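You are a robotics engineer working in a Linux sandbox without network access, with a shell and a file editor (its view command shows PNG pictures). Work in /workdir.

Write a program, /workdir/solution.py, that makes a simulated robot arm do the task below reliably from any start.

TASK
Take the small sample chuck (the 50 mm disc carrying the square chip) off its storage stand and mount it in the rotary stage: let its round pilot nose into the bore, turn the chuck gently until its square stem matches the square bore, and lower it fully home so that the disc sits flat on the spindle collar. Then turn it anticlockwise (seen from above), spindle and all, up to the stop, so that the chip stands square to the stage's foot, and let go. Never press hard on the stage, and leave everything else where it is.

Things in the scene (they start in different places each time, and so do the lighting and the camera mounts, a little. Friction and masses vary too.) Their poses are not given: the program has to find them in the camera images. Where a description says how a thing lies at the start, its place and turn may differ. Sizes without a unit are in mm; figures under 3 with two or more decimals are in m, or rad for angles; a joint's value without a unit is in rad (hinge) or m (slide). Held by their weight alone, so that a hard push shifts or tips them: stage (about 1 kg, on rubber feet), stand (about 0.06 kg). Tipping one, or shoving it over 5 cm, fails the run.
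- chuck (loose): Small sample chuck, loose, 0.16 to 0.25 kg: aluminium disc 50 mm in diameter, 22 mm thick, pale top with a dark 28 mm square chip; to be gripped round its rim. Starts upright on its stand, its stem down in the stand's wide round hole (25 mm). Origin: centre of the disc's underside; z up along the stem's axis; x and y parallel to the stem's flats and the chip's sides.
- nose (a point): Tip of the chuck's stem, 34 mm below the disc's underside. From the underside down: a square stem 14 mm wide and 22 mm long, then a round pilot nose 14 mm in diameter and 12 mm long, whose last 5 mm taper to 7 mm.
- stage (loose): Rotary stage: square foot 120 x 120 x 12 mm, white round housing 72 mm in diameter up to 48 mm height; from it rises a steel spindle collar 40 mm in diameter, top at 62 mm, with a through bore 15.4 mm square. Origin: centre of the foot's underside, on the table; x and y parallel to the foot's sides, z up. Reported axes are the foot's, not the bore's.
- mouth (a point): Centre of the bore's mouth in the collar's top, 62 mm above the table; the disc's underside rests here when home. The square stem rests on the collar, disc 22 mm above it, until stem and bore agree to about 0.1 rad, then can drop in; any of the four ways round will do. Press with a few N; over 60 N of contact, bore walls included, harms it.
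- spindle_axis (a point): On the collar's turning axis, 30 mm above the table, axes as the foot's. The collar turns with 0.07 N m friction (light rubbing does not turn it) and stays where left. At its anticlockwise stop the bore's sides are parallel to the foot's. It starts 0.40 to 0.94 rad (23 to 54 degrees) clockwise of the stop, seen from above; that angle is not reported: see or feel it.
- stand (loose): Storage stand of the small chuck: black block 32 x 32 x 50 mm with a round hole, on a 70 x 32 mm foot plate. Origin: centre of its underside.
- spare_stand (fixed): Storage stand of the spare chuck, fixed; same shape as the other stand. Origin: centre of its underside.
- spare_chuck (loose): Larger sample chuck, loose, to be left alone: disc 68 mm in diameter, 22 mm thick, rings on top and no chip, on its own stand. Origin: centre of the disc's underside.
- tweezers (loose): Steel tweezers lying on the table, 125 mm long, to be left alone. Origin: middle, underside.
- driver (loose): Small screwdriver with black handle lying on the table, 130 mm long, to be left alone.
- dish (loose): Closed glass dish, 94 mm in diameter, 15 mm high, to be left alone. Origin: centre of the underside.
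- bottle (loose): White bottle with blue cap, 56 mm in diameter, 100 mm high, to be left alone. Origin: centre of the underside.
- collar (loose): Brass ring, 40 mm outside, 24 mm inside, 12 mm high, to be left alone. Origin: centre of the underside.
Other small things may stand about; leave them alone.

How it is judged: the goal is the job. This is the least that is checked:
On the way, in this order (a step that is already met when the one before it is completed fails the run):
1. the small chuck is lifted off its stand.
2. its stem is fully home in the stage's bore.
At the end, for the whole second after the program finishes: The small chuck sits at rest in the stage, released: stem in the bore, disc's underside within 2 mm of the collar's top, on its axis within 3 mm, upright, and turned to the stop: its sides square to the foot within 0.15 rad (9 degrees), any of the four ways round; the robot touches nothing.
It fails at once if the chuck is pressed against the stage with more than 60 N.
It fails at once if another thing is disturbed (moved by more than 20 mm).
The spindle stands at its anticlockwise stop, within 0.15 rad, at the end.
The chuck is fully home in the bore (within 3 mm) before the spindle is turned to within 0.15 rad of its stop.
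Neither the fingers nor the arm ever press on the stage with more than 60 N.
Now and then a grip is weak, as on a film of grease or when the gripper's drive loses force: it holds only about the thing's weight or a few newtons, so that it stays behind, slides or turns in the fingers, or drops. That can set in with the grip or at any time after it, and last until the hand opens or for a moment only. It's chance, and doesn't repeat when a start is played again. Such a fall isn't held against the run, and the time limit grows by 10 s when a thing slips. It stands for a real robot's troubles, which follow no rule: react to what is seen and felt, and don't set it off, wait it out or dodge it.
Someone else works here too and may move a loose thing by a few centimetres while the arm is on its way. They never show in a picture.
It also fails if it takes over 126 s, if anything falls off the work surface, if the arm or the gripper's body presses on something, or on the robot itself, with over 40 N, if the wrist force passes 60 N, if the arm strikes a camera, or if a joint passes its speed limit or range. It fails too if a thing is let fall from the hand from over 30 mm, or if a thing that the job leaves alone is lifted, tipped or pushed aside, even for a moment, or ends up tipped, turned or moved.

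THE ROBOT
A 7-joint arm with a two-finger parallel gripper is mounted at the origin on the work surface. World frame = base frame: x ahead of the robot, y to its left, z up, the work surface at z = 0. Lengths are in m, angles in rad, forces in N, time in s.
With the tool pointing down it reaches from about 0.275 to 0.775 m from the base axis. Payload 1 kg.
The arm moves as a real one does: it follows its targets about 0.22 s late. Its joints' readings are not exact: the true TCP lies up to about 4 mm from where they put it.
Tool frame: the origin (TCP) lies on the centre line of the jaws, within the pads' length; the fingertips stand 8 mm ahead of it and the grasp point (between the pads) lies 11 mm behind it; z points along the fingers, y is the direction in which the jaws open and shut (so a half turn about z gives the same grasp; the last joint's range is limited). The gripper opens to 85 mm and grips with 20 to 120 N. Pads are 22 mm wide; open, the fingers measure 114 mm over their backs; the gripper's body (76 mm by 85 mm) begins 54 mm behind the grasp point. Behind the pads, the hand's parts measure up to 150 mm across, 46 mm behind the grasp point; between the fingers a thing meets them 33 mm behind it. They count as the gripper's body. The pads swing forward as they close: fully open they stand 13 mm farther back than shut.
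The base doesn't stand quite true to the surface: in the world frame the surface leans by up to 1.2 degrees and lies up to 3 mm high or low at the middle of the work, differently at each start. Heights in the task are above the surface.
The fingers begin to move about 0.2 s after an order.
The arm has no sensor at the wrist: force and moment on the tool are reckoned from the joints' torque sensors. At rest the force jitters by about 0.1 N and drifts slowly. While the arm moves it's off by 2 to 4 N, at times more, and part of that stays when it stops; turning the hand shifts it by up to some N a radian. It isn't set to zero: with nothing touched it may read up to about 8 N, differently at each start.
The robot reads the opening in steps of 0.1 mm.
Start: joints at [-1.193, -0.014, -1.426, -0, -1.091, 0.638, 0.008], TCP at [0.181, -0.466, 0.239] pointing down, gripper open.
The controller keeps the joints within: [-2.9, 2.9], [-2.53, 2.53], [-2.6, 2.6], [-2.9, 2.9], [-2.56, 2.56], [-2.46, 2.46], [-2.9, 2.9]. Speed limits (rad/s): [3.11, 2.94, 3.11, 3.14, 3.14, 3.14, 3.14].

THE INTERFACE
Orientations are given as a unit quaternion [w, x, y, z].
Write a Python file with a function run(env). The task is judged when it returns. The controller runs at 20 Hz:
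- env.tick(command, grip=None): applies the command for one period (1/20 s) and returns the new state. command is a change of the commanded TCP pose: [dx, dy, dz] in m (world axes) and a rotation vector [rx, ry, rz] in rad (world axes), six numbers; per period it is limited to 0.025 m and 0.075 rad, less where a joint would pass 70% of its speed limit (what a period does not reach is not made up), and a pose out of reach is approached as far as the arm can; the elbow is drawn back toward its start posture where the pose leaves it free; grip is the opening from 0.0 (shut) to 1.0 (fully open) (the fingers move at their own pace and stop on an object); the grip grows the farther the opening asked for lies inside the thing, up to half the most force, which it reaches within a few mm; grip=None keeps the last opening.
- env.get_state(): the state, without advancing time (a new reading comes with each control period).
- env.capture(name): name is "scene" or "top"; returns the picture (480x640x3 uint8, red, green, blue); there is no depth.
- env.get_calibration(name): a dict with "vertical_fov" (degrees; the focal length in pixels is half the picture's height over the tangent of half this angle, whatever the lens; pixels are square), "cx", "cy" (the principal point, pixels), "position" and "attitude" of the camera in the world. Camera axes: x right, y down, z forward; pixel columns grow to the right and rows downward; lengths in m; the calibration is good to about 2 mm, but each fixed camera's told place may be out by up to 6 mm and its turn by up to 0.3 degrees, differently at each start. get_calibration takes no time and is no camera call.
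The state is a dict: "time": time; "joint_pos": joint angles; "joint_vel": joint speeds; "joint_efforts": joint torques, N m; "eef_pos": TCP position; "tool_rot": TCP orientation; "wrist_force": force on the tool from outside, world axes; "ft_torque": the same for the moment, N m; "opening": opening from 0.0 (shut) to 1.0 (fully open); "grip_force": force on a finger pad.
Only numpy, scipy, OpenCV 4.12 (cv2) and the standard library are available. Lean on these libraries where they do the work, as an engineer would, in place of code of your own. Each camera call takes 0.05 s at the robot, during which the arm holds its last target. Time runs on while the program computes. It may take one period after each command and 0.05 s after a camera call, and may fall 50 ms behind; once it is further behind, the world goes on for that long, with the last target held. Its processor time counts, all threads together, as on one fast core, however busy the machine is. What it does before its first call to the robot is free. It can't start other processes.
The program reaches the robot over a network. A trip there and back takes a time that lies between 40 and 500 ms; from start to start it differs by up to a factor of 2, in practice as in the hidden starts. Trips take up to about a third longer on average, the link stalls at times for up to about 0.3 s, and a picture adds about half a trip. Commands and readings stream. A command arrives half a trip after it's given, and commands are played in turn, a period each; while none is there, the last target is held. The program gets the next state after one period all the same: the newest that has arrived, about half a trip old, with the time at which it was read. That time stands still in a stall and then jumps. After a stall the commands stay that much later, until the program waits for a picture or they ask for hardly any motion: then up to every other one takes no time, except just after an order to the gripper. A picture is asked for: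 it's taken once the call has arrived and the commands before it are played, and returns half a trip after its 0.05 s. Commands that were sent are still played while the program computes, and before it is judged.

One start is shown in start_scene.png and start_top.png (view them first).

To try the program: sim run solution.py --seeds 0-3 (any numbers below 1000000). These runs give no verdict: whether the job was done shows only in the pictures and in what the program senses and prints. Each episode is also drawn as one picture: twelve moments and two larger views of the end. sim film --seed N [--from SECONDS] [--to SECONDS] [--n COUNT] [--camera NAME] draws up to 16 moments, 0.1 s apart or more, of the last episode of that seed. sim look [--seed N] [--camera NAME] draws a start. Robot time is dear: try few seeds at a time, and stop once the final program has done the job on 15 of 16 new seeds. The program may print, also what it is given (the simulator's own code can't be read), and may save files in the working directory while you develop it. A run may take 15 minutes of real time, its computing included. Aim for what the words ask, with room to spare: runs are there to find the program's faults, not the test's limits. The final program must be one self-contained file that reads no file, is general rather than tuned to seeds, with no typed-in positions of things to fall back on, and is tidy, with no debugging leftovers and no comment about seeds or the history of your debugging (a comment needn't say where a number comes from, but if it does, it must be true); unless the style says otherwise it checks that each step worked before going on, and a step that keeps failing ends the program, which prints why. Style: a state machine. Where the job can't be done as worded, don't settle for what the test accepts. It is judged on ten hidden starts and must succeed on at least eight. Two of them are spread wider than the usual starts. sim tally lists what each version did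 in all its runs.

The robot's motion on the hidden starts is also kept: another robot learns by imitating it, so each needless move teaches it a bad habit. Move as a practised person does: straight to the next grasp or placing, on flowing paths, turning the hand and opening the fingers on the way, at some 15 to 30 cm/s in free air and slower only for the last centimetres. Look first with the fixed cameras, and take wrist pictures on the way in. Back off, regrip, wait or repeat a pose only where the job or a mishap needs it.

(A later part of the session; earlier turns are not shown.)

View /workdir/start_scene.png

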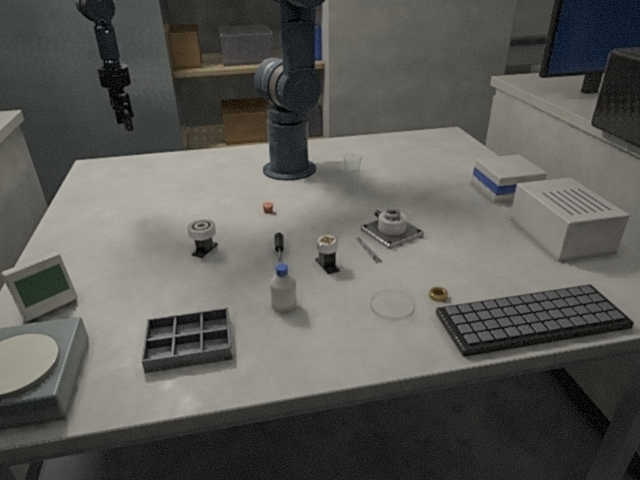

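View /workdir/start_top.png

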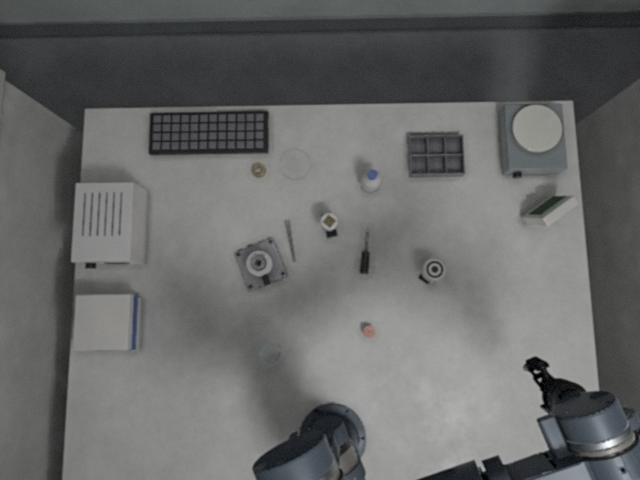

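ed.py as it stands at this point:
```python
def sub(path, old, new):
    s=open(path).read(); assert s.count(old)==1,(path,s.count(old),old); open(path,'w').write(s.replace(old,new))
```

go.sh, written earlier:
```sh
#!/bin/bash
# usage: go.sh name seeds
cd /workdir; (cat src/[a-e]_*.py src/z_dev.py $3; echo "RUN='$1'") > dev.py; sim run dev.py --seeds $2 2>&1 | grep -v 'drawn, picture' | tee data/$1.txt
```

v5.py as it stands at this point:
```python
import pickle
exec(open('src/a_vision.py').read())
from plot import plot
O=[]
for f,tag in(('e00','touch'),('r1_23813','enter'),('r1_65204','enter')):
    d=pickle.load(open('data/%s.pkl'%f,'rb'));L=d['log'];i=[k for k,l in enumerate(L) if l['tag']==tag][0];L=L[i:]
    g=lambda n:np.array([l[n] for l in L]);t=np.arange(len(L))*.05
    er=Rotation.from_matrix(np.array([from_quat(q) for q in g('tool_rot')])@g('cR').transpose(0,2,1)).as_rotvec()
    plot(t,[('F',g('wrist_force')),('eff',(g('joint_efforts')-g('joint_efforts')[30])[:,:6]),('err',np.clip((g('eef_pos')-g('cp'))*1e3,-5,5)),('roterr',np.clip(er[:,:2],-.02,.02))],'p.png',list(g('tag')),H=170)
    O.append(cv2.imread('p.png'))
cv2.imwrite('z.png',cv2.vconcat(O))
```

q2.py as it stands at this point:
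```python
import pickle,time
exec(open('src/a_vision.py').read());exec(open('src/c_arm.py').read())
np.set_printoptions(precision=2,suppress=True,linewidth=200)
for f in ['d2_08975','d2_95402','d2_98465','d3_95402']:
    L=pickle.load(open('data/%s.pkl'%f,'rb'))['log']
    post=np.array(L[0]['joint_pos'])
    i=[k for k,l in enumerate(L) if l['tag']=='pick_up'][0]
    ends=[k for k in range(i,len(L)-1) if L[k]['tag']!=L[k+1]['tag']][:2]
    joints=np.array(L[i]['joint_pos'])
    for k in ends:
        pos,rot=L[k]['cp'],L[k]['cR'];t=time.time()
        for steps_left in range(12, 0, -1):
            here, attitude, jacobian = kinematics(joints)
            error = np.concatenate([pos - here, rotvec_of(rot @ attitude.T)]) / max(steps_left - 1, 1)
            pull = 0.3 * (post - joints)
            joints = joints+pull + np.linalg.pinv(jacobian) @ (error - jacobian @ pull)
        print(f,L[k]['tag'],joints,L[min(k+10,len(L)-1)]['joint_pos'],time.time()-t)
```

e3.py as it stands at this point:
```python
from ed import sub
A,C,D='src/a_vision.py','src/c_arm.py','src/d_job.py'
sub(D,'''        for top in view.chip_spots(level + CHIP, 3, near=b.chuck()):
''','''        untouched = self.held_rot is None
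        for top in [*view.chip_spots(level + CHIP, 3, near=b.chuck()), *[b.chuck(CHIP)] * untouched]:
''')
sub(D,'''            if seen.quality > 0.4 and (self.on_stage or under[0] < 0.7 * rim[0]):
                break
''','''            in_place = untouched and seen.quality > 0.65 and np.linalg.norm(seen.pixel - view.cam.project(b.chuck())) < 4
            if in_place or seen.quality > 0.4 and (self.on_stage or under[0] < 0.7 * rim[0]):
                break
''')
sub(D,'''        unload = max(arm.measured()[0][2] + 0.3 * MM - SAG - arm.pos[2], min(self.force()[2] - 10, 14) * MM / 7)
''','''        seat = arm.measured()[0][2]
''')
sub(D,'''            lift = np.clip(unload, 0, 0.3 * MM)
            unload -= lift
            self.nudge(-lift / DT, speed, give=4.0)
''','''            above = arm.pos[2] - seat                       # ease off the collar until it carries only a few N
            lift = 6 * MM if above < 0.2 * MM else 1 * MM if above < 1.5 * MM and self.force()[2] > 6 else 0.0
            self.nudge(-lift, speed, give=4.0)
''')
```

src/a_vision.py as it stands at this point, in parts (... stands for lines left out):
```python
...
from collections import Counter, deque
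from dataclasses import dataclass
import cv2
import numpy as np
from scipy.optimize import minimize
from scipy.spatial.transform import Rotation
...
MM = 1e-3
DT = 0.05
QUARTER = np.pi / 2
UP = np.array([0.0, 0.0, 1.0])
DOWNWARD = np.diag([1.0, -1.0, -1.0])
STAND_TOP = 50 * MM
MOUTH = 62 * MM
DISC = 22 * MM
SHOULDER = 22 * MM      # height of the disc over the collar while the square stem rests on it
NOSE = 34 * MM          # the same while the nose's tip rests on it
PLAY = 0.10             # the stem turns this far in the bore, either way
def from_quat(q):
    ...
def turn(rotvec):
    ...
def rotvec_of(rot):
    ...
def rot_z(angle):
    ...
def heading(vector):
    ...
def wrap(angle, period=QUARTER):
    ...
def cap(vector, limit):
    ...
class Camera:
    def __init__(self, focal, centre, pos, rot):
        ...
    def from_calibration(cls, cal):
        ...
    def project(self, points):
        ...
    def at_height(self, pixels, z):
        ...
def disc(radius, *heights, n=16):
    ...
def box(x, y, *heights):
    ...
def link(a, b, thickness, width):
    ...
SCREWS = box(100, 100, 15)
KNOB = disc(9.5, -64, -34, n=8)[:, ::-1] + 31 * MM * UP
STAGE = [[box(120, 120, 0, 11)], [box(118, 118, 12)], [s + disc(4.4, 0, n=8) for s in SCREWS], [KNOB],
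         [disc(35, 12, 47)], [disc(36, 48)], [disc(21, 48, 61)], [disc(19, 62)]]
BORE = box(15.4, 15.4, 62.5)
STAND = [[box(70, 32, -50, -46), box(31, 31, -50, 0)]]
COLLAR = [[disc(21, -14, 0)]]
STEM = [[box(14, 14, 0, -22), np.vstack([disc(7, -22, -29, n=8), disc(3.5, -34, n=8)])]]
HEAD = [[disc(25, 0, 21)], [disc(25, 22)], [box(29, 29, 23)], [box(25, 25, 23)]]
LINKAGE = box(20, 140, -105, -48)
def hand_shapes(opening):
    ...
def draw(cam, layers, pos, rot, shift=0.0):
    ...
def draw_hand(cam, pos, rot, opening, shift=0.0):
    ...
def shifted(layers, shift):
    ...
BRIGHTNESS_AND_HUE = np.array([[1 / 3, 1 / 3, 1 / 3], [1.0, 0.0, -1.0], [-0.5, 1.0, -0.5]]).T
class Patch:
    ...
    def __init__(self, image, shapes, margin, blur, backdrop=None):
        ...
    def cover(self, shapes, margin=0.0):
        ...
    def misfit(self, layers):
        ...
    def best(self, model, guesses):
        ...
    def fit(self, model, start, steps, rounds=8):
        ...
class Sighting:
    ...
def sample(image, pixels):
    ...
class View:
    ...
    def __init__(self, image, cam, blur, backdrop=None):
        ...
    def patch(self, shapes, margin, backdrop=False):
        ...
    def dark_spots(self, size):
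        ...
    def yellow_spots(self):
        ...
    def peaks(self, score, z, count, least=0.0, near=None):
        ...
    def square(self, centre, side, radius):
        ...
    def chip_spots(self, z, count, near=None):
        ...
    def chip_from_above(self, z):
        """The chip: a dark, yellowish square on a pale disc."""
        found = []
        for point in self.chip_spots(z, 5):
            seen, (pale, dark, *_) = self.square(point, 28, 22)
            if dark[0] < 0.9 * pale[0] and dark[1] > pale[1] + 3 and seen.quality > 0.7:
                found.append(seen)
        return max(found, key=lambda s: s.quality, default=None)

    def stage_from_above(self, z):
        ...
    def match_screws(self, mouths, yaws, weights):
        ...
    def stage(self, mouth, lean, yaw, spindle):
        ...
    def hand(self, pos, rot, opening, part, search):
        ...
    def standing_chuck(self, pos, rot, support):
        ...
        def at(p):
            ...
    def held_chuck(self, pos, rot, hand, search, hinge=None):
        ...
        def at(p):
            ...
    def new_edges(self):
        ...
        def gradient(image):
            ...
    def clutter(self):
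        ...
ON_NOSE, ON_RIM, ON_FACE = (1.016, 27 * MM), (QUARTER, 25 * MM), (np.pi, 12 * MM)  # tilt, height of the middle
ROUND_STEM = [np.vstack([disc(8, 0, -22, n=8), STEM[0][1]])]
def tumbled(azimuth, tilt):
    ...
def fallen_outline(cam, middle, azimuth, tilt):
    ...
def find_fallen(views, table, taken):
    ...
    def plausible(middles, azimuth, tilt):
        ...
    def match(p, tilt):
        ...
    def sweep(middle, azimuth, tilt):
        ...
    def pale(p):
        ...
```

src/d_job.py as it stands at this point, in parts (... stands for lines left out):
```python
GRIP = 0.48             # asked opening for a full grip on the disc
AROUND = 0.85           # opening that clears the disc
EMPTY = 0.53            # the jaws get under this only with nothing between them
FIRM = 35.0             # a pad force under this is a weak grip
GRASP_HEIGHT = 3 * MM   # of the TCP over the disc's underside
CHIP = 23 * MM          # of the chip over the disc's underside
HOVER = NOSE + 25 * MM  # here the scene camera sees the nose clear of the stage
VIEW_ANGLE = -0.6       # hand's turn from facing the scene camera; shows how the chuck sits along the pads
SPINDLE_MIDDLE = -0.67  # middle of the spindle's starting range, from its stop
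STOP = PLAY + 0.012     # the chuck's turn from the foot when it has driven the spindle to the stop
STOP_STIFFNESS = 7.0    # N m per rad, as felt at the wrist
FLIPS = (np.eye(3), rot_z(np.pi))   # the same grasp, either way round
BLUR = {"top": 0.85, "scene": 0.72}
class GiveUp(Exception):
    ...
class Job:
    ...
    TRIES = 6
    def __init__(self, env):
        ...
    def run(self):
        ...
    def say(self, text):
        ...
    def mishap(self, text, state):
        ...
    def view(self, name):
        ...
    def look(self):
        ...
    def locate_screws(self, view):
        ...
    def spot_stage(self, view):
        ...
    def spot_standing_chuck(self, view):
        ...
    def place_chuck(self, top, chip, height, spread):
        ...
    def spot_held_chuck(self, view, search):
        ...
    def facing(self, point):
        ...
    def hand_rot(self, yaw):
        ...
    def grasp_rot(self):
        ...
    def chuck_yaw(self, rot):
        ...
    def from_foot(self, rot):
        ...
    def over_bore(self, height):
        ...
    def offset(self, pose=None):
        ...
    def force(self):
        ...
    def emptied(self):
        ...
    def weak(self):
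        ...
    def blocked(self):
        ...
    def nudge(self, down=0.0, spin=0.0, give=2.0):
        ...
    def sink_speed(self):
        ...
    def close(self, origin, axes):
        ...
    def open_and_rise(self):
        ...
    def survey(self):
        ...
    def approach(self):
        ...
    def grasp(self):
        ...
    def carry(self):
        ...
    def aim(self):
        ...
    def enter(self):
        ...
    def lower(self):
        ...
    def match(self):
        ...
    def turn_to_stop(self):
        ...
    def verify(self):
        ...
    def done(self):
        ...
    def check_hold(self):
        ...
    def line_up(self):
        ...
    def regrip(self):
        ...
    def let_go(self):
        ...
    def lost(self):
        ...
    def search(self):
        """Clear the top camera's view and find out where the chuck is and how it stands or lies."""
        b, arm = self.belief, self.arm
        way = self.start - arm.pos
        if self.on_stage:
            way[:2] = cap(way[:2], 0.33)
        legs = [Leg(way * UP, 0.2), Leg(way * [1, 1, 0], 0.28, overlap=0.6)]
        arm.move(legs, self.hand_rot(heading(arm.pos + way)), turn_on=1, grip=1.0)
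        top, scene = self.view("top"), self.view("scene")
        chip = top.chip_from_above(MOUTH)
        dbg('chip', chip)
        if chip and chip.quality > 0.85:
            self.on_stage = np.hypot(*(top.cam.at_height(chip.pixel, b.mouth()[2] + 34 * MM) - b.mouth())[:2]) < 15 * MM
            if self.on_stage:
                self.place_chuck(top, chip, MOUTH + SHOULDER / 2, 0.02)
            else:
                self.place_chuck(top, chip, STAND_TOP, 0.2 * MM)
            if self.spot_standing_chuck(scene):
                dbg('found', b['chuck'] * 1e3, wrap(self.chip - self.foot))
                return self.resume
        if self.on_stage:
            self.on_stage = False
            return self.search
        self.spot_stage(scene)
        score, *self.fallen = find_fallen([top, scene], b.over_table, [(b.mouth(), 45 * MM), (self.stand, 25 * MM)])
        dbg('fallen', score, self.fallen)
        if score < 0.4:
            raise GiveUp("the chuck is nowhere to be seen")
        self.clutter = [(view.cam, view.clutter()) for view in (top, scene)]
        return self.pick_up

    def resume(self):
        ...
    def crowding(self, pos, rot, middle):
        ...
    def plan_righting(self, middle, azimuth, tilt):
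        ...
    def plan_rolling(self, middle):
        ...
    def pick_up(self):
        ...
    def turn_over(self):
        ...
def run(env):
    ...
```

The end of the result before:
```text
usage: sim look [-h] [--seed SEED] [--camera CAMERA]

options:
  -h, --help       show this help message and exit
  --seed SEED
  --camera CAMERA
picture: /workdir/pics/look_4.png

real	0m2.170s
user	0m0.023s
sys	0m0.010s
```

```bash
cd /workdir && mkdir -p looks && for s in $(seq 200 239); do p=$(sim look --seed $s --camera top | awk '{print $2}'); cp $p looks/top_$s.png; done; cat > q4.py <<'EOF'
import pickle,glob
exec(open('src/a_vision.py').read())
cal=pickle.load(open('data/r6_90714.pkl','rb'))['cal'];cam=Camera.from_calibration(cal['top'])
T=[]
for f in sorted(glob.glob('looks/top_*.png')):
    im=cv2.imread(f)[:,:,::-1].copy();v=View(im,cam,.85)
    chip,st=v.chip_from_above(.073),v.stage_from_above(MOUTH)
    if not(chip and st):print(f,im.shape,'FAIL',chip,st);continue
    m,yaw=st;bore,_=v.square(m,15.4,15);s=v.stage(cam.at_height(bore.pixel,MOUTH),np.eye(3),yaw,bore.angle-yaw)
    print(f,'chip q %.2f'%chip.quality,cam.at_height(chip.pixel,.073)[:2].round(2),'bore q %.2f stage q %.2f'%(bore.quality,s.quality),m[:2].round(2),'foot %.2f spindle %.2f'%(wrap(s.angle,2*np.pi),wrap(bore.angle-s.angle+.67)-.67),(s.pixel-bore.pixel).round(2))
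    for p in(chip.pixel,s.pixel):
        u,w=p.astype(int);T.append(cv2.resize(im[w-30:w+30,u-30:u+30,::-1],(180,180),interpolation=cv2.INTER_CUBIC))
while len(T)%10:T.append(T[0]*0)
cv2.imwrite('z.png',cv2.vconcat([cv2.hconcat(T[i:i+10]) for i in range(0,len(T),10)]))
EOF
python3 q4.py
```

View /workdir/z.png

```text
looks/top_200.png chip q 0.92 [ 0.57 -0.18] bore q 0.76 stage q 0.77 [0.55 0.37] foot -0.26 spindle -0.76 [-0.47 -0.6 ]
looks/top_201.png chip q 0.89 [0.51 0.29] bore q 0.95 stage q 0.60 [ 0.56 -0.33] foot 0.01 spindle -0.68 [-0.18 -0.29]
looks/top_202.png chip q 0.96 [0.45 0.37] bore q 0.91 stage q 0.58 [ 0.43 -0.33] foot 0.26 spindle -0.92 [-0.23 -0.3 ]
looks/top_203.png chip q 0.93 [0.55 0.18] bore q 0.97 stage q 0.55 [ 0.53 -0.38] foot -0.40 spindle -0.48 [-0.03 -0.69]
looks/top_204.png chip q 0.97 [0.48 0.2 ] bore q 0.93 stage q 0.54 [ 0.53 -0.05] foot -0.46 spindle -0.46 [0.14 0.13]
looks/top_205.png chip q 0.73 [0.54 0.13] bore q 0.80 stage q 0.58 [0.57 0.3 ] foot 0.12 spindle -0.84 [ 0.06 -0.39]
looks/top_206.png chip q 0.92 [0.6  0.23] bore q 0.85 stage q 0.61 [ 0.66 -0.04] foot 0.45 spindle -0.37 [ 0.03 -0.35]
looks/top_207.png chip q 0.81 [ 0.51 -0.06] bore q 0.96 stage q 0.59 [ 0.54 -0.32] foot 0.06 spindle -0.82 [-0.18 -0.21]
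looks/top_208.png chip q 0.94 [0.53 0.32] bore q 0.70 stage q 0.64 [ 0.55 -0.36] foot 0.33 spindle -0.53 [-0.48 -0.46]
looks/top_209.png chip q 0.96 [ 0.43 -0.07] bore q 0.92 stage q 0.59 [ 0.57 -0.3 ] foot 0.44 spindle -0.59 [-0.04  0.04]
looks/top_210.png chip q 0.98 [0.49 0.25] bore q 0.97 stage q 0.59 [ 0.58 -0.08] foot 0.42 spindle -0.89 [-0.21 -0.14]
looks/top_211.png chip q 0.92 [ 0.53 -0.19] bore q 0.79 stage q 0.63 [0.45 0.34] foot -0.39 spindle -0.43 [-0.22 -1.  ]
looks/top_212.png chip q 0.91 [0.59 0.31] bore q 0.80 stage q 0.69 [ 0.45 -0.27] foot 0.47 spindle -0.94 [ 0.7  -0.73]
looks/top_213.png chip q 0.94 [ 0.54 -0.08] bore q 0.92 stage q 0.61 [0.58 0.24] foot 0.24 spindle -0.70 [-0.21  0.09]
looks/top_214.png chip q 0.89 [0.48 0.03] bore q 0.96 stage q 0.43 [ 0.57 -0.37] foot -0.34 spindle -0.73 [-0.09 -0.34]
looks/top_215.png chip q 0.90 [ 0.53 -0.26] bore q 0.89 stage q 0.63 [0.6  0.25] foot -0.30 spindle -0.74 [-0.17 -0.17]
looks/top_216.png chip q 0.91 [0.52 0.32] bore q 0.96 stage q 0.54 [ 0.47 -0.13] foot -0.08 spindle -0.96 [ 0.48 -0.56]
looks/top_217.png chip q 0.96 [ 0.64 -0.26] bore q 0.92 stage q 0.62 [ 0.62 -0.08] foot 0.19 spindle -0.38 [-0.13 -0.46]
looks/top_218.png chip q 0.94 [0.49 0.22] bore q 0.86 stage q 0.52 [ 0.59 -0.23] foot -0.01 spindle -0.81 [ 0.37 -0.64]
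looks/top_219.png chip q 0.93 [ 0.65 -0.3 ] bore q 0.82 stage q 0.57 [ 0.58 -0.03] foot -0.48 spindle -0.64 [-0.18 -0.46]
looks/top_220.png chip q 0.90 [0.5  0.33] bore q 0.93 stage q 0.48 [0.58 0.04] foot -0.26 spindle -0.82 [ 0.18 -0.71]
looks/top_221.png chip q 0.92 [ 0.44 -0.21] bore q 0.92 stage q 0.50 [0.43 0.02] foot 0.39 spindle -0.42 [ 0.08 -0.13]
looks/top_222.png chip q 0.95 [0.64 0.32] bore q 0.91 stage q 0.53 [ 0.63 -0.06] foot -0.44 spindle -0.31 [ 0.16 -0.01]
looks/top_223.png chip q 0.88 [ 0.5  -0.33] bore q 0.92 stage q 0.55 [ 0.58 -0.1 ] foot 0.41 spindle -0.89 [ 0.25 -0.49]
looks/top_224.png chip q 0.96 [ 0.44 -0.07] bore q 0.80 stage q 0.63 [0.55 0.26] foot 0.40 spindle -0.52 [-0.15 -0.52]
looks/top_225.png chip q 0.96 [0.5  0.33] bore q 0.93 stage q 0.56 [0.46 0.06] foot -0.49 spindle -0.58 [-0.07 -0.04]
looks/top_226.png chip q 0.96 [0.68 0.1 ] bore q 0.92 stage q 0.42 [ 0.61 -0.3 ] foot 0.06 spindle -0.39 [-0.22 -0.34]
looks/top_227.png chip q 0.96 [0.47 0.1 ] bore q 0.98 stage q 0.56 [ 0.65 -0.29] foot 0.38 spindle -0.67 [-0.25 -0.29]
looks/top_228.png chip q 0.98 [0.65 0.26] bore q 0.93 stage q 0.61 [0.56 0.07] foot -0.14 spindle -0.56 [-0.02 -0.31]
looks/top_229.png chip q 0.95 [ 0.52 -0.22] bore q 0.92 stage q 0.57 [0.61 0.3 ] foot -0.48 spindle -0.31 [ 0.47 -0.44]
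looks/top_230.png chip q 0.92 [0.47 0.22] bore q 0.94 stage q 0.48 [ 0.37 -0.21] foot -0.45 spindle -0.95 [-0.23 -0.23]
looks/top_231.png chip q 0.92 [0.66 0.26] bore q 0.93 stage q 0.53 [ 0.66 -0.16] foot 0.32 spindle -0.46 [ 0.13 -0.24]
looks/top_232.png chip q 0.91 [ 0.57 -0.1 ] bore q 0.89 stage q 0.61 [0.46 0.18] foot 0.27 spindle -0.61 [-0.5  -0.82]
looks/top_233.png chip q 0.86 [ 0.6  -0.15] bore q 0.89 stage q 0.62 [0.57 0.25] foot 0.32 spindle -0.34 [ 0.19 -0.53]
looks/top_234.png chip q 0.94 [0.49 0.12] bore q 0.95 stage q 0.72 [ 0.52 -0.34] foot 0.31 spindle -0.83 [-0.22 -0.53]
looks/top_235.png chip q 0.95 [0.59 0.25] bore q 0.82 stage q 0.66 [ 0.54 -0.21] foot 0.01 spindle -0.49 [ 0.82 -0.1 ]
looks/top_236.png chip q 0.96 [ 0.63 -0.32] bore q 0.96 stage q 0.63 [0.66 0.21] foot -0.18 spindle -0.55 [ 0.29 -0.38]
looks/top_237.png chip q 0.90 [ 0.51 -0.02] bore q 0.91 stage q 0.69 [0.65 0.16] foot -0.53 spindle -0.65 [ 0.15 -0.28]
looks/top_238.png chip q 0.93 [0.64 0.1 ] bore q 0.96 stage q 0.54 [ 0.56 -0.18] foot -0.26 spindle -0.88 [ 0.01 -0.37]
looks/top_239.png chip q 0.93 [ 0.43 -0.4 ] bore q 0.93 stage q 0.56 [0.63 0.22] foot -0.46 spindle -0.34 [ 0.27 -0.64]
```

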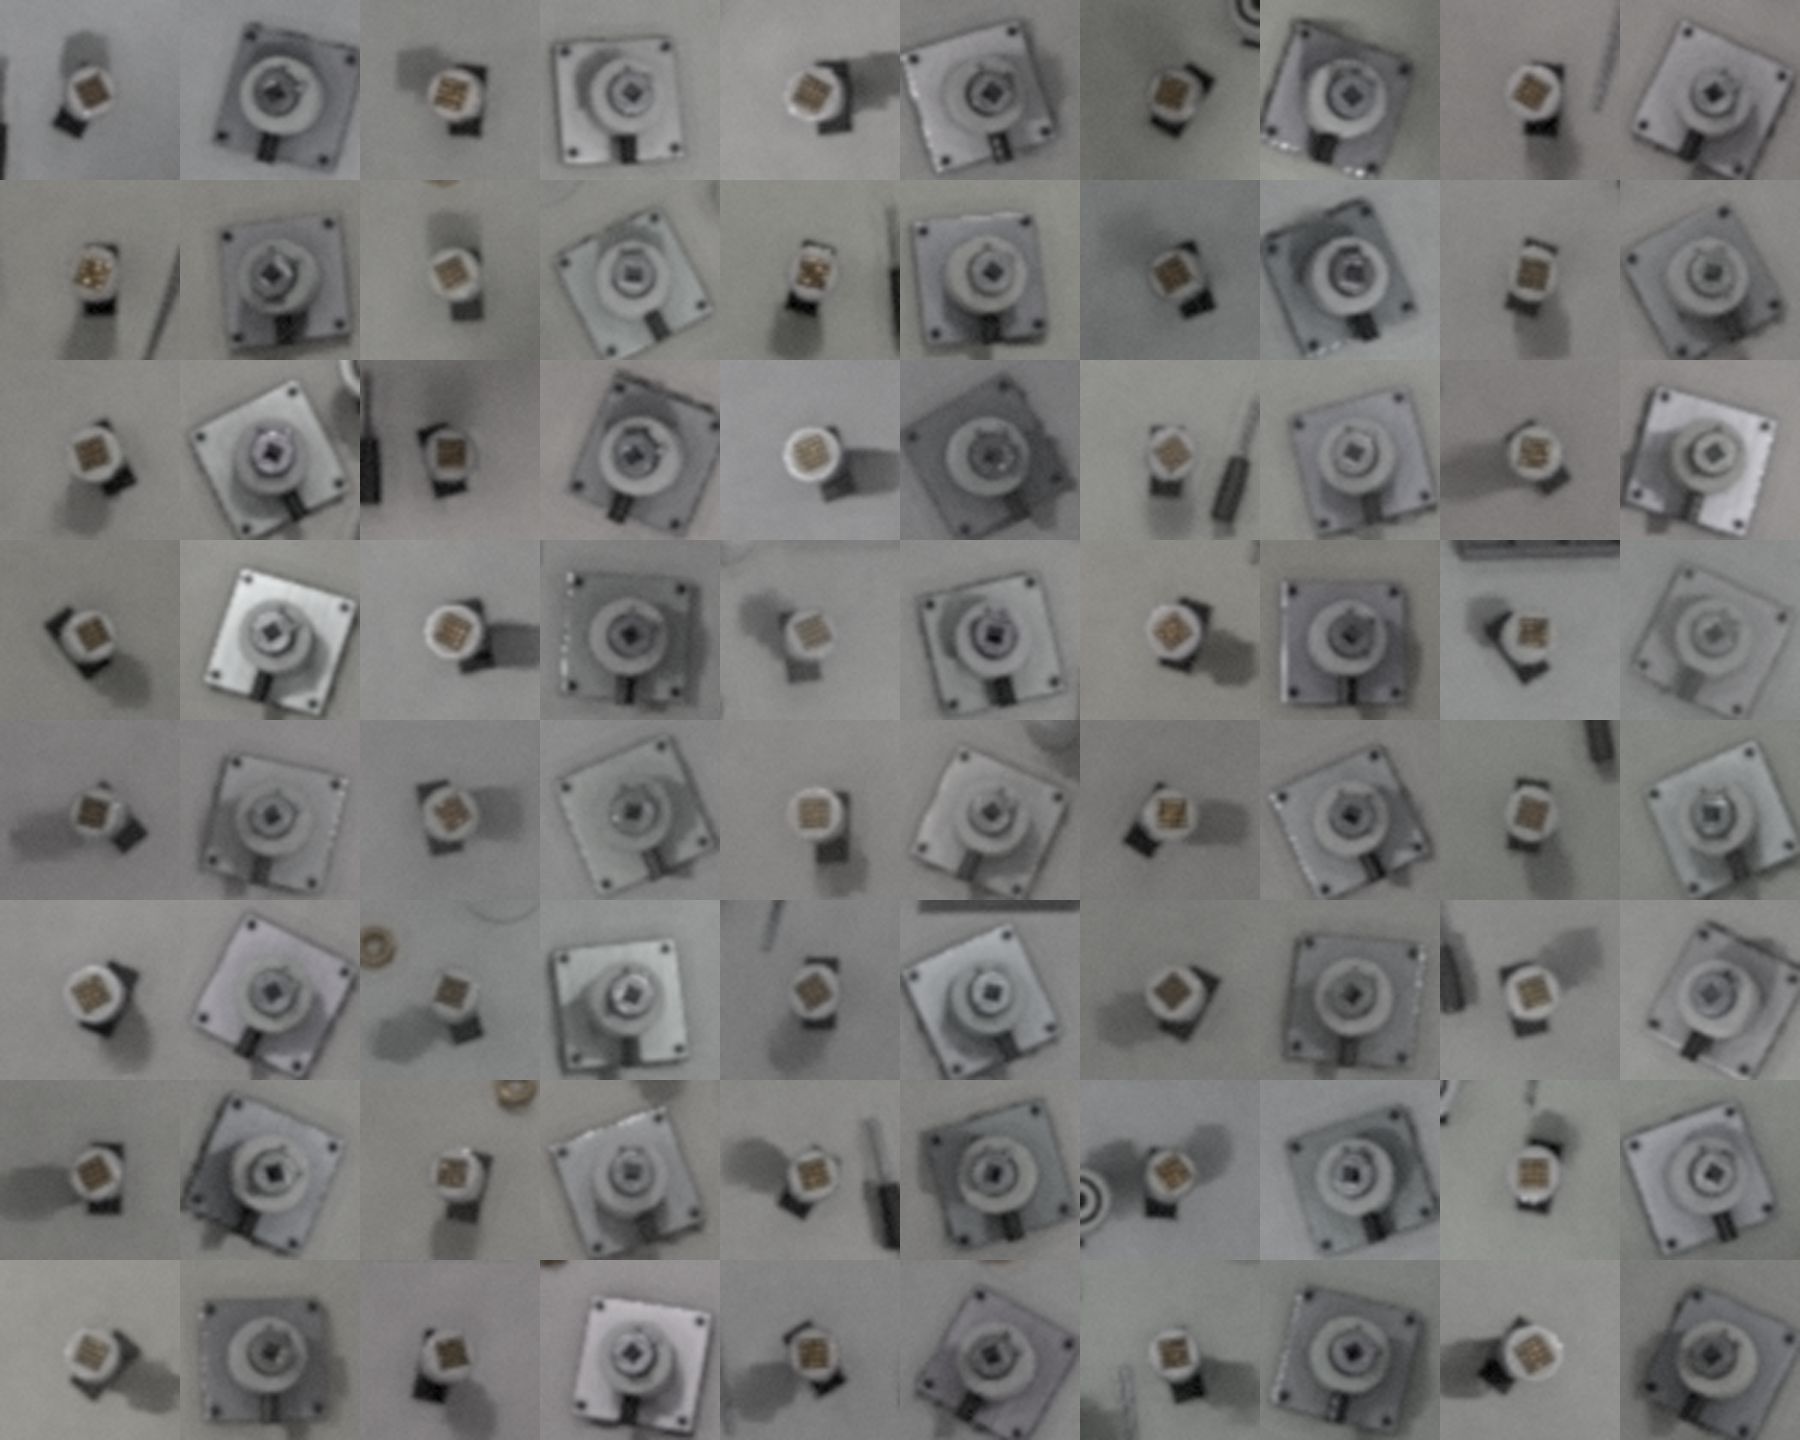

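```bash
cd /workdir && cat > q5.py <<'EOF'
import pickle,glob
exec(open('src/a_vision.py').read())
np.set_printoptions(precision=2,suppress=True,linewidth=200)
cal=pickle.load(open('data/r6_90714.pkl','rb'))['cal'];cam=Camera.from_calibration(cal['top'])
for f in sorted(glob.glob('looks/top_*.png')):
    im=cv2.imread(f)[:,:,::-1].copy();v=View(im,cam,.85);ys=v.yellow_spots();o=[]
    for p in v.chip_spots(.073,5):
        s,(pale,dark,*_)=v.square(p,28,22);o.append('%s y%.3f q%.2f d%.2f h%.0f'%(p[:2],sample(ys,cam.project(p[None]))[0],s.quality,dark[0]/pale[0],dark[1]-pale[1]))
    m,yaw=v.stage_from_above(MOUTH)
    print(f[-7:-4],'%.2f'%v.match_screws(m[None],np.array([yaw]),[1,1,0,0])[2],' | '.join(o))
EOF
python3 q5.py
```

```text
200 0.29 [ 0.57 -0.18] y0.084 q0.92 d0.47 h16 | [0.72 0.3 ] y0.069 q0.66 d0.85 h9 | [ 0.03 -0.75] y0.031 q0.66 d1.16 h5 | [ 0.01 -0.66] y0.029 q0.37 d0.55 h-0 | [ 0.02 -0.72] y0.029 q0.51 d0.75 h9
201 0.19 [0.51 0.29] y0.105 q0.89 d0.59 h22 | [0.75 0.19] y0.073 q0.64 d0.86 h9 | [0.73 0.19] y0.073 q0.67 d0.86 h10 | [ 0.02 -0.79] y0.031 q0.82 d0.75 h1
202 0.33 [0.45 0.37] y0.091 q0.96 d0.54 h19 | [0.72 0.19] y0.077 q0.63 d0.72 h7
203 0.23 [0.55 0.18] y0.097 q0.93 d0.54 h16 | [0.68 0.27] y0.068 q0.74 d0.87 h7 | [0.69 0.29] y0.064 q0.63 d0.75 h5
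204 0.32 [0.72 0.19] y0.118 q0.22 d0.84 h9 | [0.48 0.2 ] y0.100 q0.97 d0.50 h19
205 0.31 [0.54 0.13] y0.104 q0.73 d0.68 h22 | [0.73 0.19] y0.085 q0.58 d0.78 h7 | [ 0.02 -0.76] y0.037 q0.40 d1.14 h5 | [ 0.01 -0.54] y0.032 q0.87 d1.54 h4 | [ 0.   -0.72] y0.030 q0.67 d0.91 h-5
206 0.27 [0.6  0.23] y0.074 q0.92 d0.60 h17 | [0.69 0.24] y0.056 q0.68 d0.84 h7 | [0.71 0.25] y0.053 q0.67 d0.85 h7 | [ 0.03 -0.8 ] y0.031 q0.41 d1.23 h4 | [ 0.02 -0.78] y0.031 q0.74 d1.22 h4
207 0.35 [ 0.52 -0.06] y0.083 q0.81 d0.59 h21 | [0.74 0.26] y0.062 q0.74 d0.73 h6 | [0.72 0.26] y0.060 q0.67 d0.75 h9 | [0.72 0.25] y0.058 q0.52 d0.87 h7 | [ 0.   -0.79] y0.032 q0.80 d1.09 h3
208 0.18 [0.53 0.31] y0.107 q0.94 d0.51 h16 | [0.76 0.24] y0.070 q0.71 d0.79 h7
209 0.35 [0.76 0.24] y0.089 q0.41 d0.87 h5 | [ 0.43 -0.07] y0.079 q0.96 d0.51 h13
210 0.28 [0.49 0.25] y0.095 q0.98 d0.47 h17 | [0.74 0.23] y0.064 q0.66 d0.80 h5 | [0.72 0.22] y0.061 q0.56 d0.81 h8 | [ 0.03 -0.8 ] y0.027 q0.71 d1.23 h6
211 0.21 [ 0.53 -0.19] y0.091 q0.92 d0.51 h16 | [0.75 0.18] y0.068 q0.72 d0.76 h6
212 0.19 [0.59 0.31] y0.092 q0.91 d0.63 h21 | [0.72 0.2 ] y0.073 q0.46 d0.86 h5
213 0.26 [ 0.54 -0.08] y0.067 q0.94 d0.65 h18
214 0.21 [0.48 0.03] y0.093 q0.89 d0.61 h19 | [0.76 0.19] y0.075 q0.56 d0.82 h6 | [ 0.56 -0.35] y0.026 q0.19 d1.03 h1
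215 0.20 [ 0.53 -0.26] y0.086 q0.90 d0.50 h17 | [0.74 0.24] y0.080 q0.29 d0.89 h11 | [ 0.13 -0.64] y0.023 q0.82 d1.36 h4
216 0.36 [0.75 0.19] y0.103 q0.40 d0.82 h7 | [0.52 0.32] y0.093 q0.91 d0.56 h22 | [ 0.75 -0.09] y0.023 q0.51 d1.14 h3
217 0.24 [0.74 0.29] y0.081 q0.61 d0.84 h9 | [0.72 0.28] y0.079 q0.62 d0.81 h7 | [ 0.64 -0.26] y0.056 q0.96 d0.68 h14
218 0.22 [0.75 0.22] y0.082 q0.35 d0.85 h6 | [0.49 0.23] y0.079 q0.94 d0.60 h23 | [0.74 0.2 ] y0.066 q0.32 d0.99 h11 | [ 0.03 -0.79] y0.035 q0.87 d1.20 h1 | [ 0.02 -0.51] y0.035 q0.86 d1.41 h5
219 0.21 [ 0.65 -0.3 ] y0.086 q0.93 d0.57 h17 | [0.73 0.16] y0.058 q0.62 d0.86 h8 | [0.74 0.17] y0.056 q0.62 d0.87 h7 | [ 0.   -0.78] y0.030 q0.43 d0.93 h8
220 0.20 [0.5  0.33] y0.079 q0.90 d0.50 h12 | [0.77 0.21] y0.062 q0.72 d0.78 h5 | [0.75 0.19] y0.060 q0.73 d0.81 h6 | [ 0.05 -0.8 ] y0.037 q0.68 d1.46 h4 | [ 0.03 -0.71] y0.036 q0.73 d0.99 h2
221 0.25 [ 0.44 -0.21] y0.069 q0.92 d0.62 h17 | [0.73 0.27] y0.062 q0.70 d0.82 h6 | [0.7  0.26] y0.060 q0.64 d0.91 h8
222 0.25 [0.71 0.18] y0.084 q0.14 d0.88 h7 | [0.64 0.32] y0.078 q0.95 d0.64 h18 | [0.69 0.17] y0.074 q0.18 d0.93 h9
223 0.20 [ 0.5  -0.33] y0.118 q0.88 d0.62 h23 | [0.74 0.27] y0.083 q0.49 d0.83 h7 | [ 0.02 -0.64] y0.034 q0.48 d0.96 h3 | [ 0.04 -0.71] y0.031 q0.76 d1.09 h3 | [ 0.03 -0.7 ] y0.031 q0.54 d1.02 h5
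224 0.25 [0.73 0.25] y0.090 q0.20 d0.86 h7 | [0.72 0.24] y0.070 q0.25 d0.90 h9 | [ 0.44 -0.07] y0.060 q0.96 d0.57 h16 | [ 0.07 -0.51] y0.023 q0.76 d1.42 h3 | [ 0.12 -0.64] y0.023 q0.74 d1.20 h2
225 0.31 [0.76 0.18] y0.104 q0.28 d0.83 h8 | [0.5  0.34] y0.099 q0.96 d0.53 h20
226 0.20 [0.68 0.1 ] y0.065 q0.96 d0.53 h12 | [0.74 0.17] y0.063 q0.72 d0.79 h6 | [0.72 0.16] y0.062 q0.72 d0.82 h8 | [ 0.02 -0.79] y0.036 q0.69 d1.28 h5 | [ 0.01 -0.75] y0.031 q0.61 d0.91 h4
227 0.16 [0.47 0.1 ] y0.074 q0.96 d0.56 h15 | [ 0.02 -0.75] y0.029 q0.61 d1.45 h5
228 0.26 [0.65 0.26] y0.063 q0.98 d0.47 h13
229 0.26 [ 0.52 -0.22] y0.099 q0.95 d0.57 h19 | [0.74 0.22] y0.082 q0.61 d0.85 h8 | [0.75 0.23] y0.078 q0.69 d0.78 h6
230 0.26 [0.47 0.22] y0.094 q0.92 d0.51 h19 | [0.75 0.25] y0.088 q0.55 d0.81 h8 | [ 0.02 -0.67] y0.033 q0.64 d0.71 h-1 | [ 0.03 -0.69] y0.032 q0.77 d1.08 h0 | [ 0.04 -0.72] y0.031 q0.74 d1.00 h4
231 0.26 [0.75 0.2 ] y0.066 q0.44 d0.85 h5 | [0.66 0.26] y0.066 q0.92 d0.56 h15 | [0.73 0.2 ] y0.056 q0.54 d0.87 h7
232 0.29 [ 0.57 -0.1 ] y0.106 q0.91 d0.57 h21 | [0.77 0.14] y0.084 q0.64 d0.84 h8 | [ 0.04 -0.8 ] y0.027 q0.46 d0.53 h4
233 0.31 [ 0.6  -0.15] y0.115 q0.86 d0.63 h23 | [0.76 0.17] y0.068 q0.58 d0.80 h8 | [0.78 0.17] y0.062 q0.55 d0.86 h8 | [ 0.01 -0.67] y0.032 q0.53 d0.92 h-1 | [ 0.01 -0.64] y0.031 q0.60 d1.01 h7
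234 0.26 [0.49 0.12] y0.091 q0.94 d0.59 h24 | [0.73 0.22] y0.067 q0.57 d0.88 h8 | [0.75 0.23] y0.066 q0.59 d0.86 h9 | [ 0.   -0.51] y0.030 q0.81 d1.56 h4 | [ 0.02 -0.79] y0.028 q0.68 d1.67 h1
235 0.32 [0.75 0.23] y0.084 q0.50 d0.82 h6 | [0.59 0.25] y0.066 q0.95 d0.59 h16 | [ 0.11 -0.65] y0.023 q0.77 d1.29 h3
236 0.30 [ 0.63 -0.32] y0.111 q0.96 d0.46 h15 | [ 0.02 -0.61] y0.032 q0.41 d0.77 h-2 | [ 0.02 -0.65] y0.031 q0.66 d0.82 h-4 | [ 0.03 -0.68] y0.031 q0.46 d1.09 h5 | [ 0.04 -0.71] y0.030 q0.39 d0.87 h1
237 0.33 [ 0.51 -0.02] y0.124 q0.90 d0.57 h21 | [0.76 0.14] y0.083 q0.65 d0.83 h8 | [0.77 0.15] y0.075 q0.66 d0.79 h6
238 0.33 [0.72 0.22] y0.081 q0.45 d0.84 h5 | [0.64 0.1 ] y0.070 q0.93 d0.50 h19 | [0.7  0.21] y0.066 q0.48 d0.84 h8 | [ 0.   -0.79] y0.035 q0.85 d1.42 h0 | [ 0.03 -0.79] y0.029 q0.81 d1.16 h1
239 0.21 [ 0.43 -0.4 ] y0.083 q0.93 d0.57 h21 | [ 0.   -0.78] y0.031 q0.71 d1.10 h6 | [ 0.01 -0.55] y0.022 q0.88 d1.72 h3
```

```bash
cd /workdir && cat > e4.py <<'EOF'
from ed import sub
A,C,D='src/a_vision.py','src/c_arm.py','src/d_job.py'
sub(A,'''            if dark[0] < 0.9 * pale[0] and dark[1] > pale[1] + 3 and seen.quality > 0.7:
                found.append(seen)
        return max(found, key=lambda s: s.quality, default=None)
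''','''            score = seen.quality * (dark[1] - pale[1])
            if dark[0] < 0.9 * pale[0] and score > 7:
                found.append((score, seen))
        return max(found, key=lambda f: f[0])[1] if found else None
''')
sub(D,'''        if chip and chip.quality > 0.85:
            self.on_stage = np.hypot(*(top.cam.at_height(chip.pixel, b.mouth()[2] + 34 * MM) - b.mouth())[:2]) < 15 * MM
            if self.on_stage:
''','''        over = lambda place: np.linalg.norm(chip.pixel - top.cam.project(place + 30 * MM * UP)) < 6
        if chip and (chip.quality > 0.85 or over(b.mouth()) or over(self.stand)):
            self.on_stage = over(b.mouth())
            if self.on_stage:
''')
EOF
python3 e4.py; python3 q4.py | grep -c FAIL; python3 q4.py | awk '{print $5,$6,$7}' | head -8; ./go.sh d4 22,24 xdrop.py
```

```text
0
[ 0.57 -0.18]
[0.51 0.29] bore
[0.45 0.37] bore
[0.55 0.18] bore
[0.48 0.2 ]
[0.54 0.13] bore
[0.6 0.23] bore
[ 0.51 -0.06]
seed 22: ran (78.56 s, 3.33 s of it while the program computed)
  peaks (forces smoothed over 0.04 s; joint_speed as a share of its limit): {'wrist_N': 26.4, 'joint_speed': 0.53}
  printed:
    name d4_95402
       0.0 s  survey
              tophand [1.98 1.81] 0.874 spindle -0.849 foot 5.829 chip -0.184 at [0.59 0.11] [0.56 0.32]
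              stage [ 0.07 -0.58] 0.641 0.673 -0.005
              chuck [ 0.64 -0.66] 0.869 0.003 66.010 129.102
       1.1 s  approach
              hand [0.14 0.05] 0.922 rest [ 0.24 -0.3   1.07]
              chuck [ 0.07 -0.03] 0.888 -0.001 65.064 130.074
       5.5 s  grasp
              held [-0.52  0.    4.79] table [ 0.75  0.06 -0.08] alpha 0.198
       7.6 s  carry
              dropped at 36
      10.0 s  aim
              hand [ 0.34 -0.51] 0.860 rest [ 0.28 -0.31  1.05]
      11.0 s  lost
      11.8 s  search
              chip None
              stage [-0.14  0.04] 0.640 0.678 -0.005
              fallen 0.726 [array([0.45, 0.22, 0.01]), np.float64(0.22783430306139443), 3.141592653589793]
      17.1 s  pick_up
              crowding 0.0 1.371
              held [-6.2  -0.   -2.55] table [ 0.45  0.05 -0.18] alpha -0.688
      26.7 s  turn_over
      30.2 s  let_go
      31.3 s  lost
      31.7 s  search
              chip None
              stage [-0.08  0.02] 0.642 0.684 -0.005
              fallen 0.692 [array([0.45, 0.22, 0.03]), np.float64(5.168503050320584), 1.5707963267948966]
      36.7 s  pick_up
              crowding 0.0 1.338
              held [-7.45  0.    3.07] table [ 0.44  0.05 -0.18] alpha -0.752
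      46.3 s  carry
      49.9 s  aim
              hand [-0.18 -0.21] 0.890 rest [0.08 0.68 1.39]
              heldseen [-1.07  1.15] 0.848
              tilted [-1.02  1.03] 0.842 -0.007
              stage [-0.   -0.14] 0.596 0.672 -0.003
              held [-12.35   0.04   3.76] table [ 0.13  0.03 -0.19]
      50.9 s  enter
              inbore [ 0.88  1.28 26.99] [-8.24  0.8  10.61]
      54.8 s  lower
      56.8 s  check_hold
              hand [-0.11 -0.05] 0.908 rest [ 0.19 -1.03  0.52]
              heldseen [ 0.23 -0.19] 0.654
              tilted [ 0.32 -0.26] 0.670 -0.020
              check [-0.7   0.59 14.42] 0.685 [ 3. -2.  0.]
      57.8 s  let_go
      59.0 s  search
              chip Sighting(pixel=array([212.53, 240.14]), quality=np.float64(0.9066420879609063), angle=np.float64(0.20814962846422358))
              chuck [0.68 4.26] 0.789 -0.054 76.113 124.752
              found [562.43 320.23  61.24] 0.663
      62.3 s  resume
      62.3 s  approach
              hand [-0.03  0.32] 0.900 rest [ 0.51 -0.64  0.91]
              chuck [-0.13  0.03] 0.797 -0.016 73.205 123.496
      65.3 s  grasp
              held [-0.37  0.    4.56] table [ 0.13 -0.08 -0.15] alpha 0.400
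      67.3 s  lower
              blocked [ 0.33 -0.11 -1.06] [-2.13 -0.7  15.92]
      67.3 s  turn_to_stop
              stop None wander 0.287
      73.5 s  the stop was not felt clearly where it should be
      73.5 s  search
              chip Sighting(pixel=array([212.44, 240.17]), quality=np.float64(0.9431432363291117), angle=np.float64(1.1196462665546008))
              chuck [0.75 4.23] 0.771 0.023 75.204 125.556
              found [561.96 320.35  61.31] 0.003
      77.0 s  resume
      77.0 s  done
seed 24: ran (64.14 s, 2.07 s of it while the program computed)
  peaks (forces smoothed over 0.04 s; joint_speed as a share of its limit): {'wrist_N': 24.03, 'joint_speed': 0.57}; upsets: ['stage was moved 35 mm at 8.8 s']
  printed:
    name d4_98832
       0.0 s  survey
              tophand [-2.87  1.75] 0.899 spindle -0.806 foot 6.206 chip -0.184 at [ 0.47 -0.36] [0.51 0.11]
              stage [-0.68  1.  ] 0.599 0.700 -0.016
              chuck [-0.89  3.13] 0.932 -0.015 34.239 125.829
       1.1 s  approach
              hand [ 0.36 -0.08] 0.916 rest [ 0.2  -0.45  0.94]
              chuck [ 0.06 -0.08] 0.942 0.013 36.928 126.652
       4.4 s  grasp
              held [-0.85 -0.    4.43] table [-0.86  0.05  0.62] alpha -0.192
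       6.5 s  carry
              dropped at 22
       8.7 s  lost
       9.6 s  search
              chip None
              stage [-8.93 -5.55] 0.654 0.700 -0.013
      13.8 s  the stage has been moved
              fallen 0.615 [array([ 0.49, -0.18,  0.02]), np.float64(1.4962101308134468), 1.5707963267948966]
      13.8 s  pick_up
              crowding 11.967407 1.414
              held [-8.97 -0.    0.2 ] table [-0.86  0.05  0.62] alpha 1.549
      23.8 s  carry
      28.6 s  aim
              hand [0.4  1.06] 0.786 rest [ 0.16 -0.63  0.78]
              heldseen [0.15 1.14] 0.812
              tilted [-0.13  1.16] 0.825 0.054
              stage [-0.09 -0.21] 0.511 0.700 -0.010
              held [-11.5   -0.01   0.69] table [-0.26  0.06  0.73]
      29.7 s  enter
              inbore [ 0.44  0.03 26.78] [2.66 2.92 2.3 ]
      32.9 s  lower
              blocked [ 0.21  0.28 23.19] [ 0.75  2.63 11.26]
      33.7 s  check_hold
              hand [0.04 0.54] 0.839 rest [ 0.15 -0.25  1.98]
              heldseen [-0.42  0.02] 0.783
              tilted [-0.9   0.07] 0.760 0.066
              check [ 0.31 -0.89 23.3 ] 0.699 [0. 0. 0.]
      34.8 s  let_go
      36.0 s  search
              chip Sighting(pixel=array([298.11, 268.36]), quality=np.float64(0.9666674384815441), angle=np.float64(1.2505390527702263))
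              chuck [-0.18 -3.87] 0.552 -0.021 48.291 134.408
              found [479.29  88.11  83.9 ] -0.243
      39.7 s  resume
      39.7 s  approach
              hand [-0.2   0.16] 0.926 rest [ 0.27 -0.08  0.89]
              chuck [-0.82  0.79] 0.647 0.026 46.078 136.453
      42.6 s  the chuck has been moved
      42.6 s  grasp
              held [-0.77  0.    4.31] table [0.16 0.02 0.8 ] alpha -0.273
      44.8 s  line_up
      46.5 s  lower
              blocked [ 3.52 -3.17 21.95] [ 0.24 -1.22 -2.05]
              blocked [ 3.2  -2.93  0.47] [ 0.14 -0.1   3.71]
              blocked [ 3.24 -2.92  0.42] [-0.65 -0.24  6.08]
      53.1 s  turn_to_stop
              stop None wander 0.223
      59.2 s  the stop was not felt clearly where it should be
      59.2 s  search
              chip Sighting(pixel=array([298.88, 269.31]), quality=np.float64(0.9451143356842782), angle=np.float64(-0.09775945842723353))
              chuck [-0.06  3.69] 0.840 0.012 56.711 134.716
              found [478.42  87.54  62.58] -0.020
      62.6 s  resume
      62.6 s  done
2 run
```

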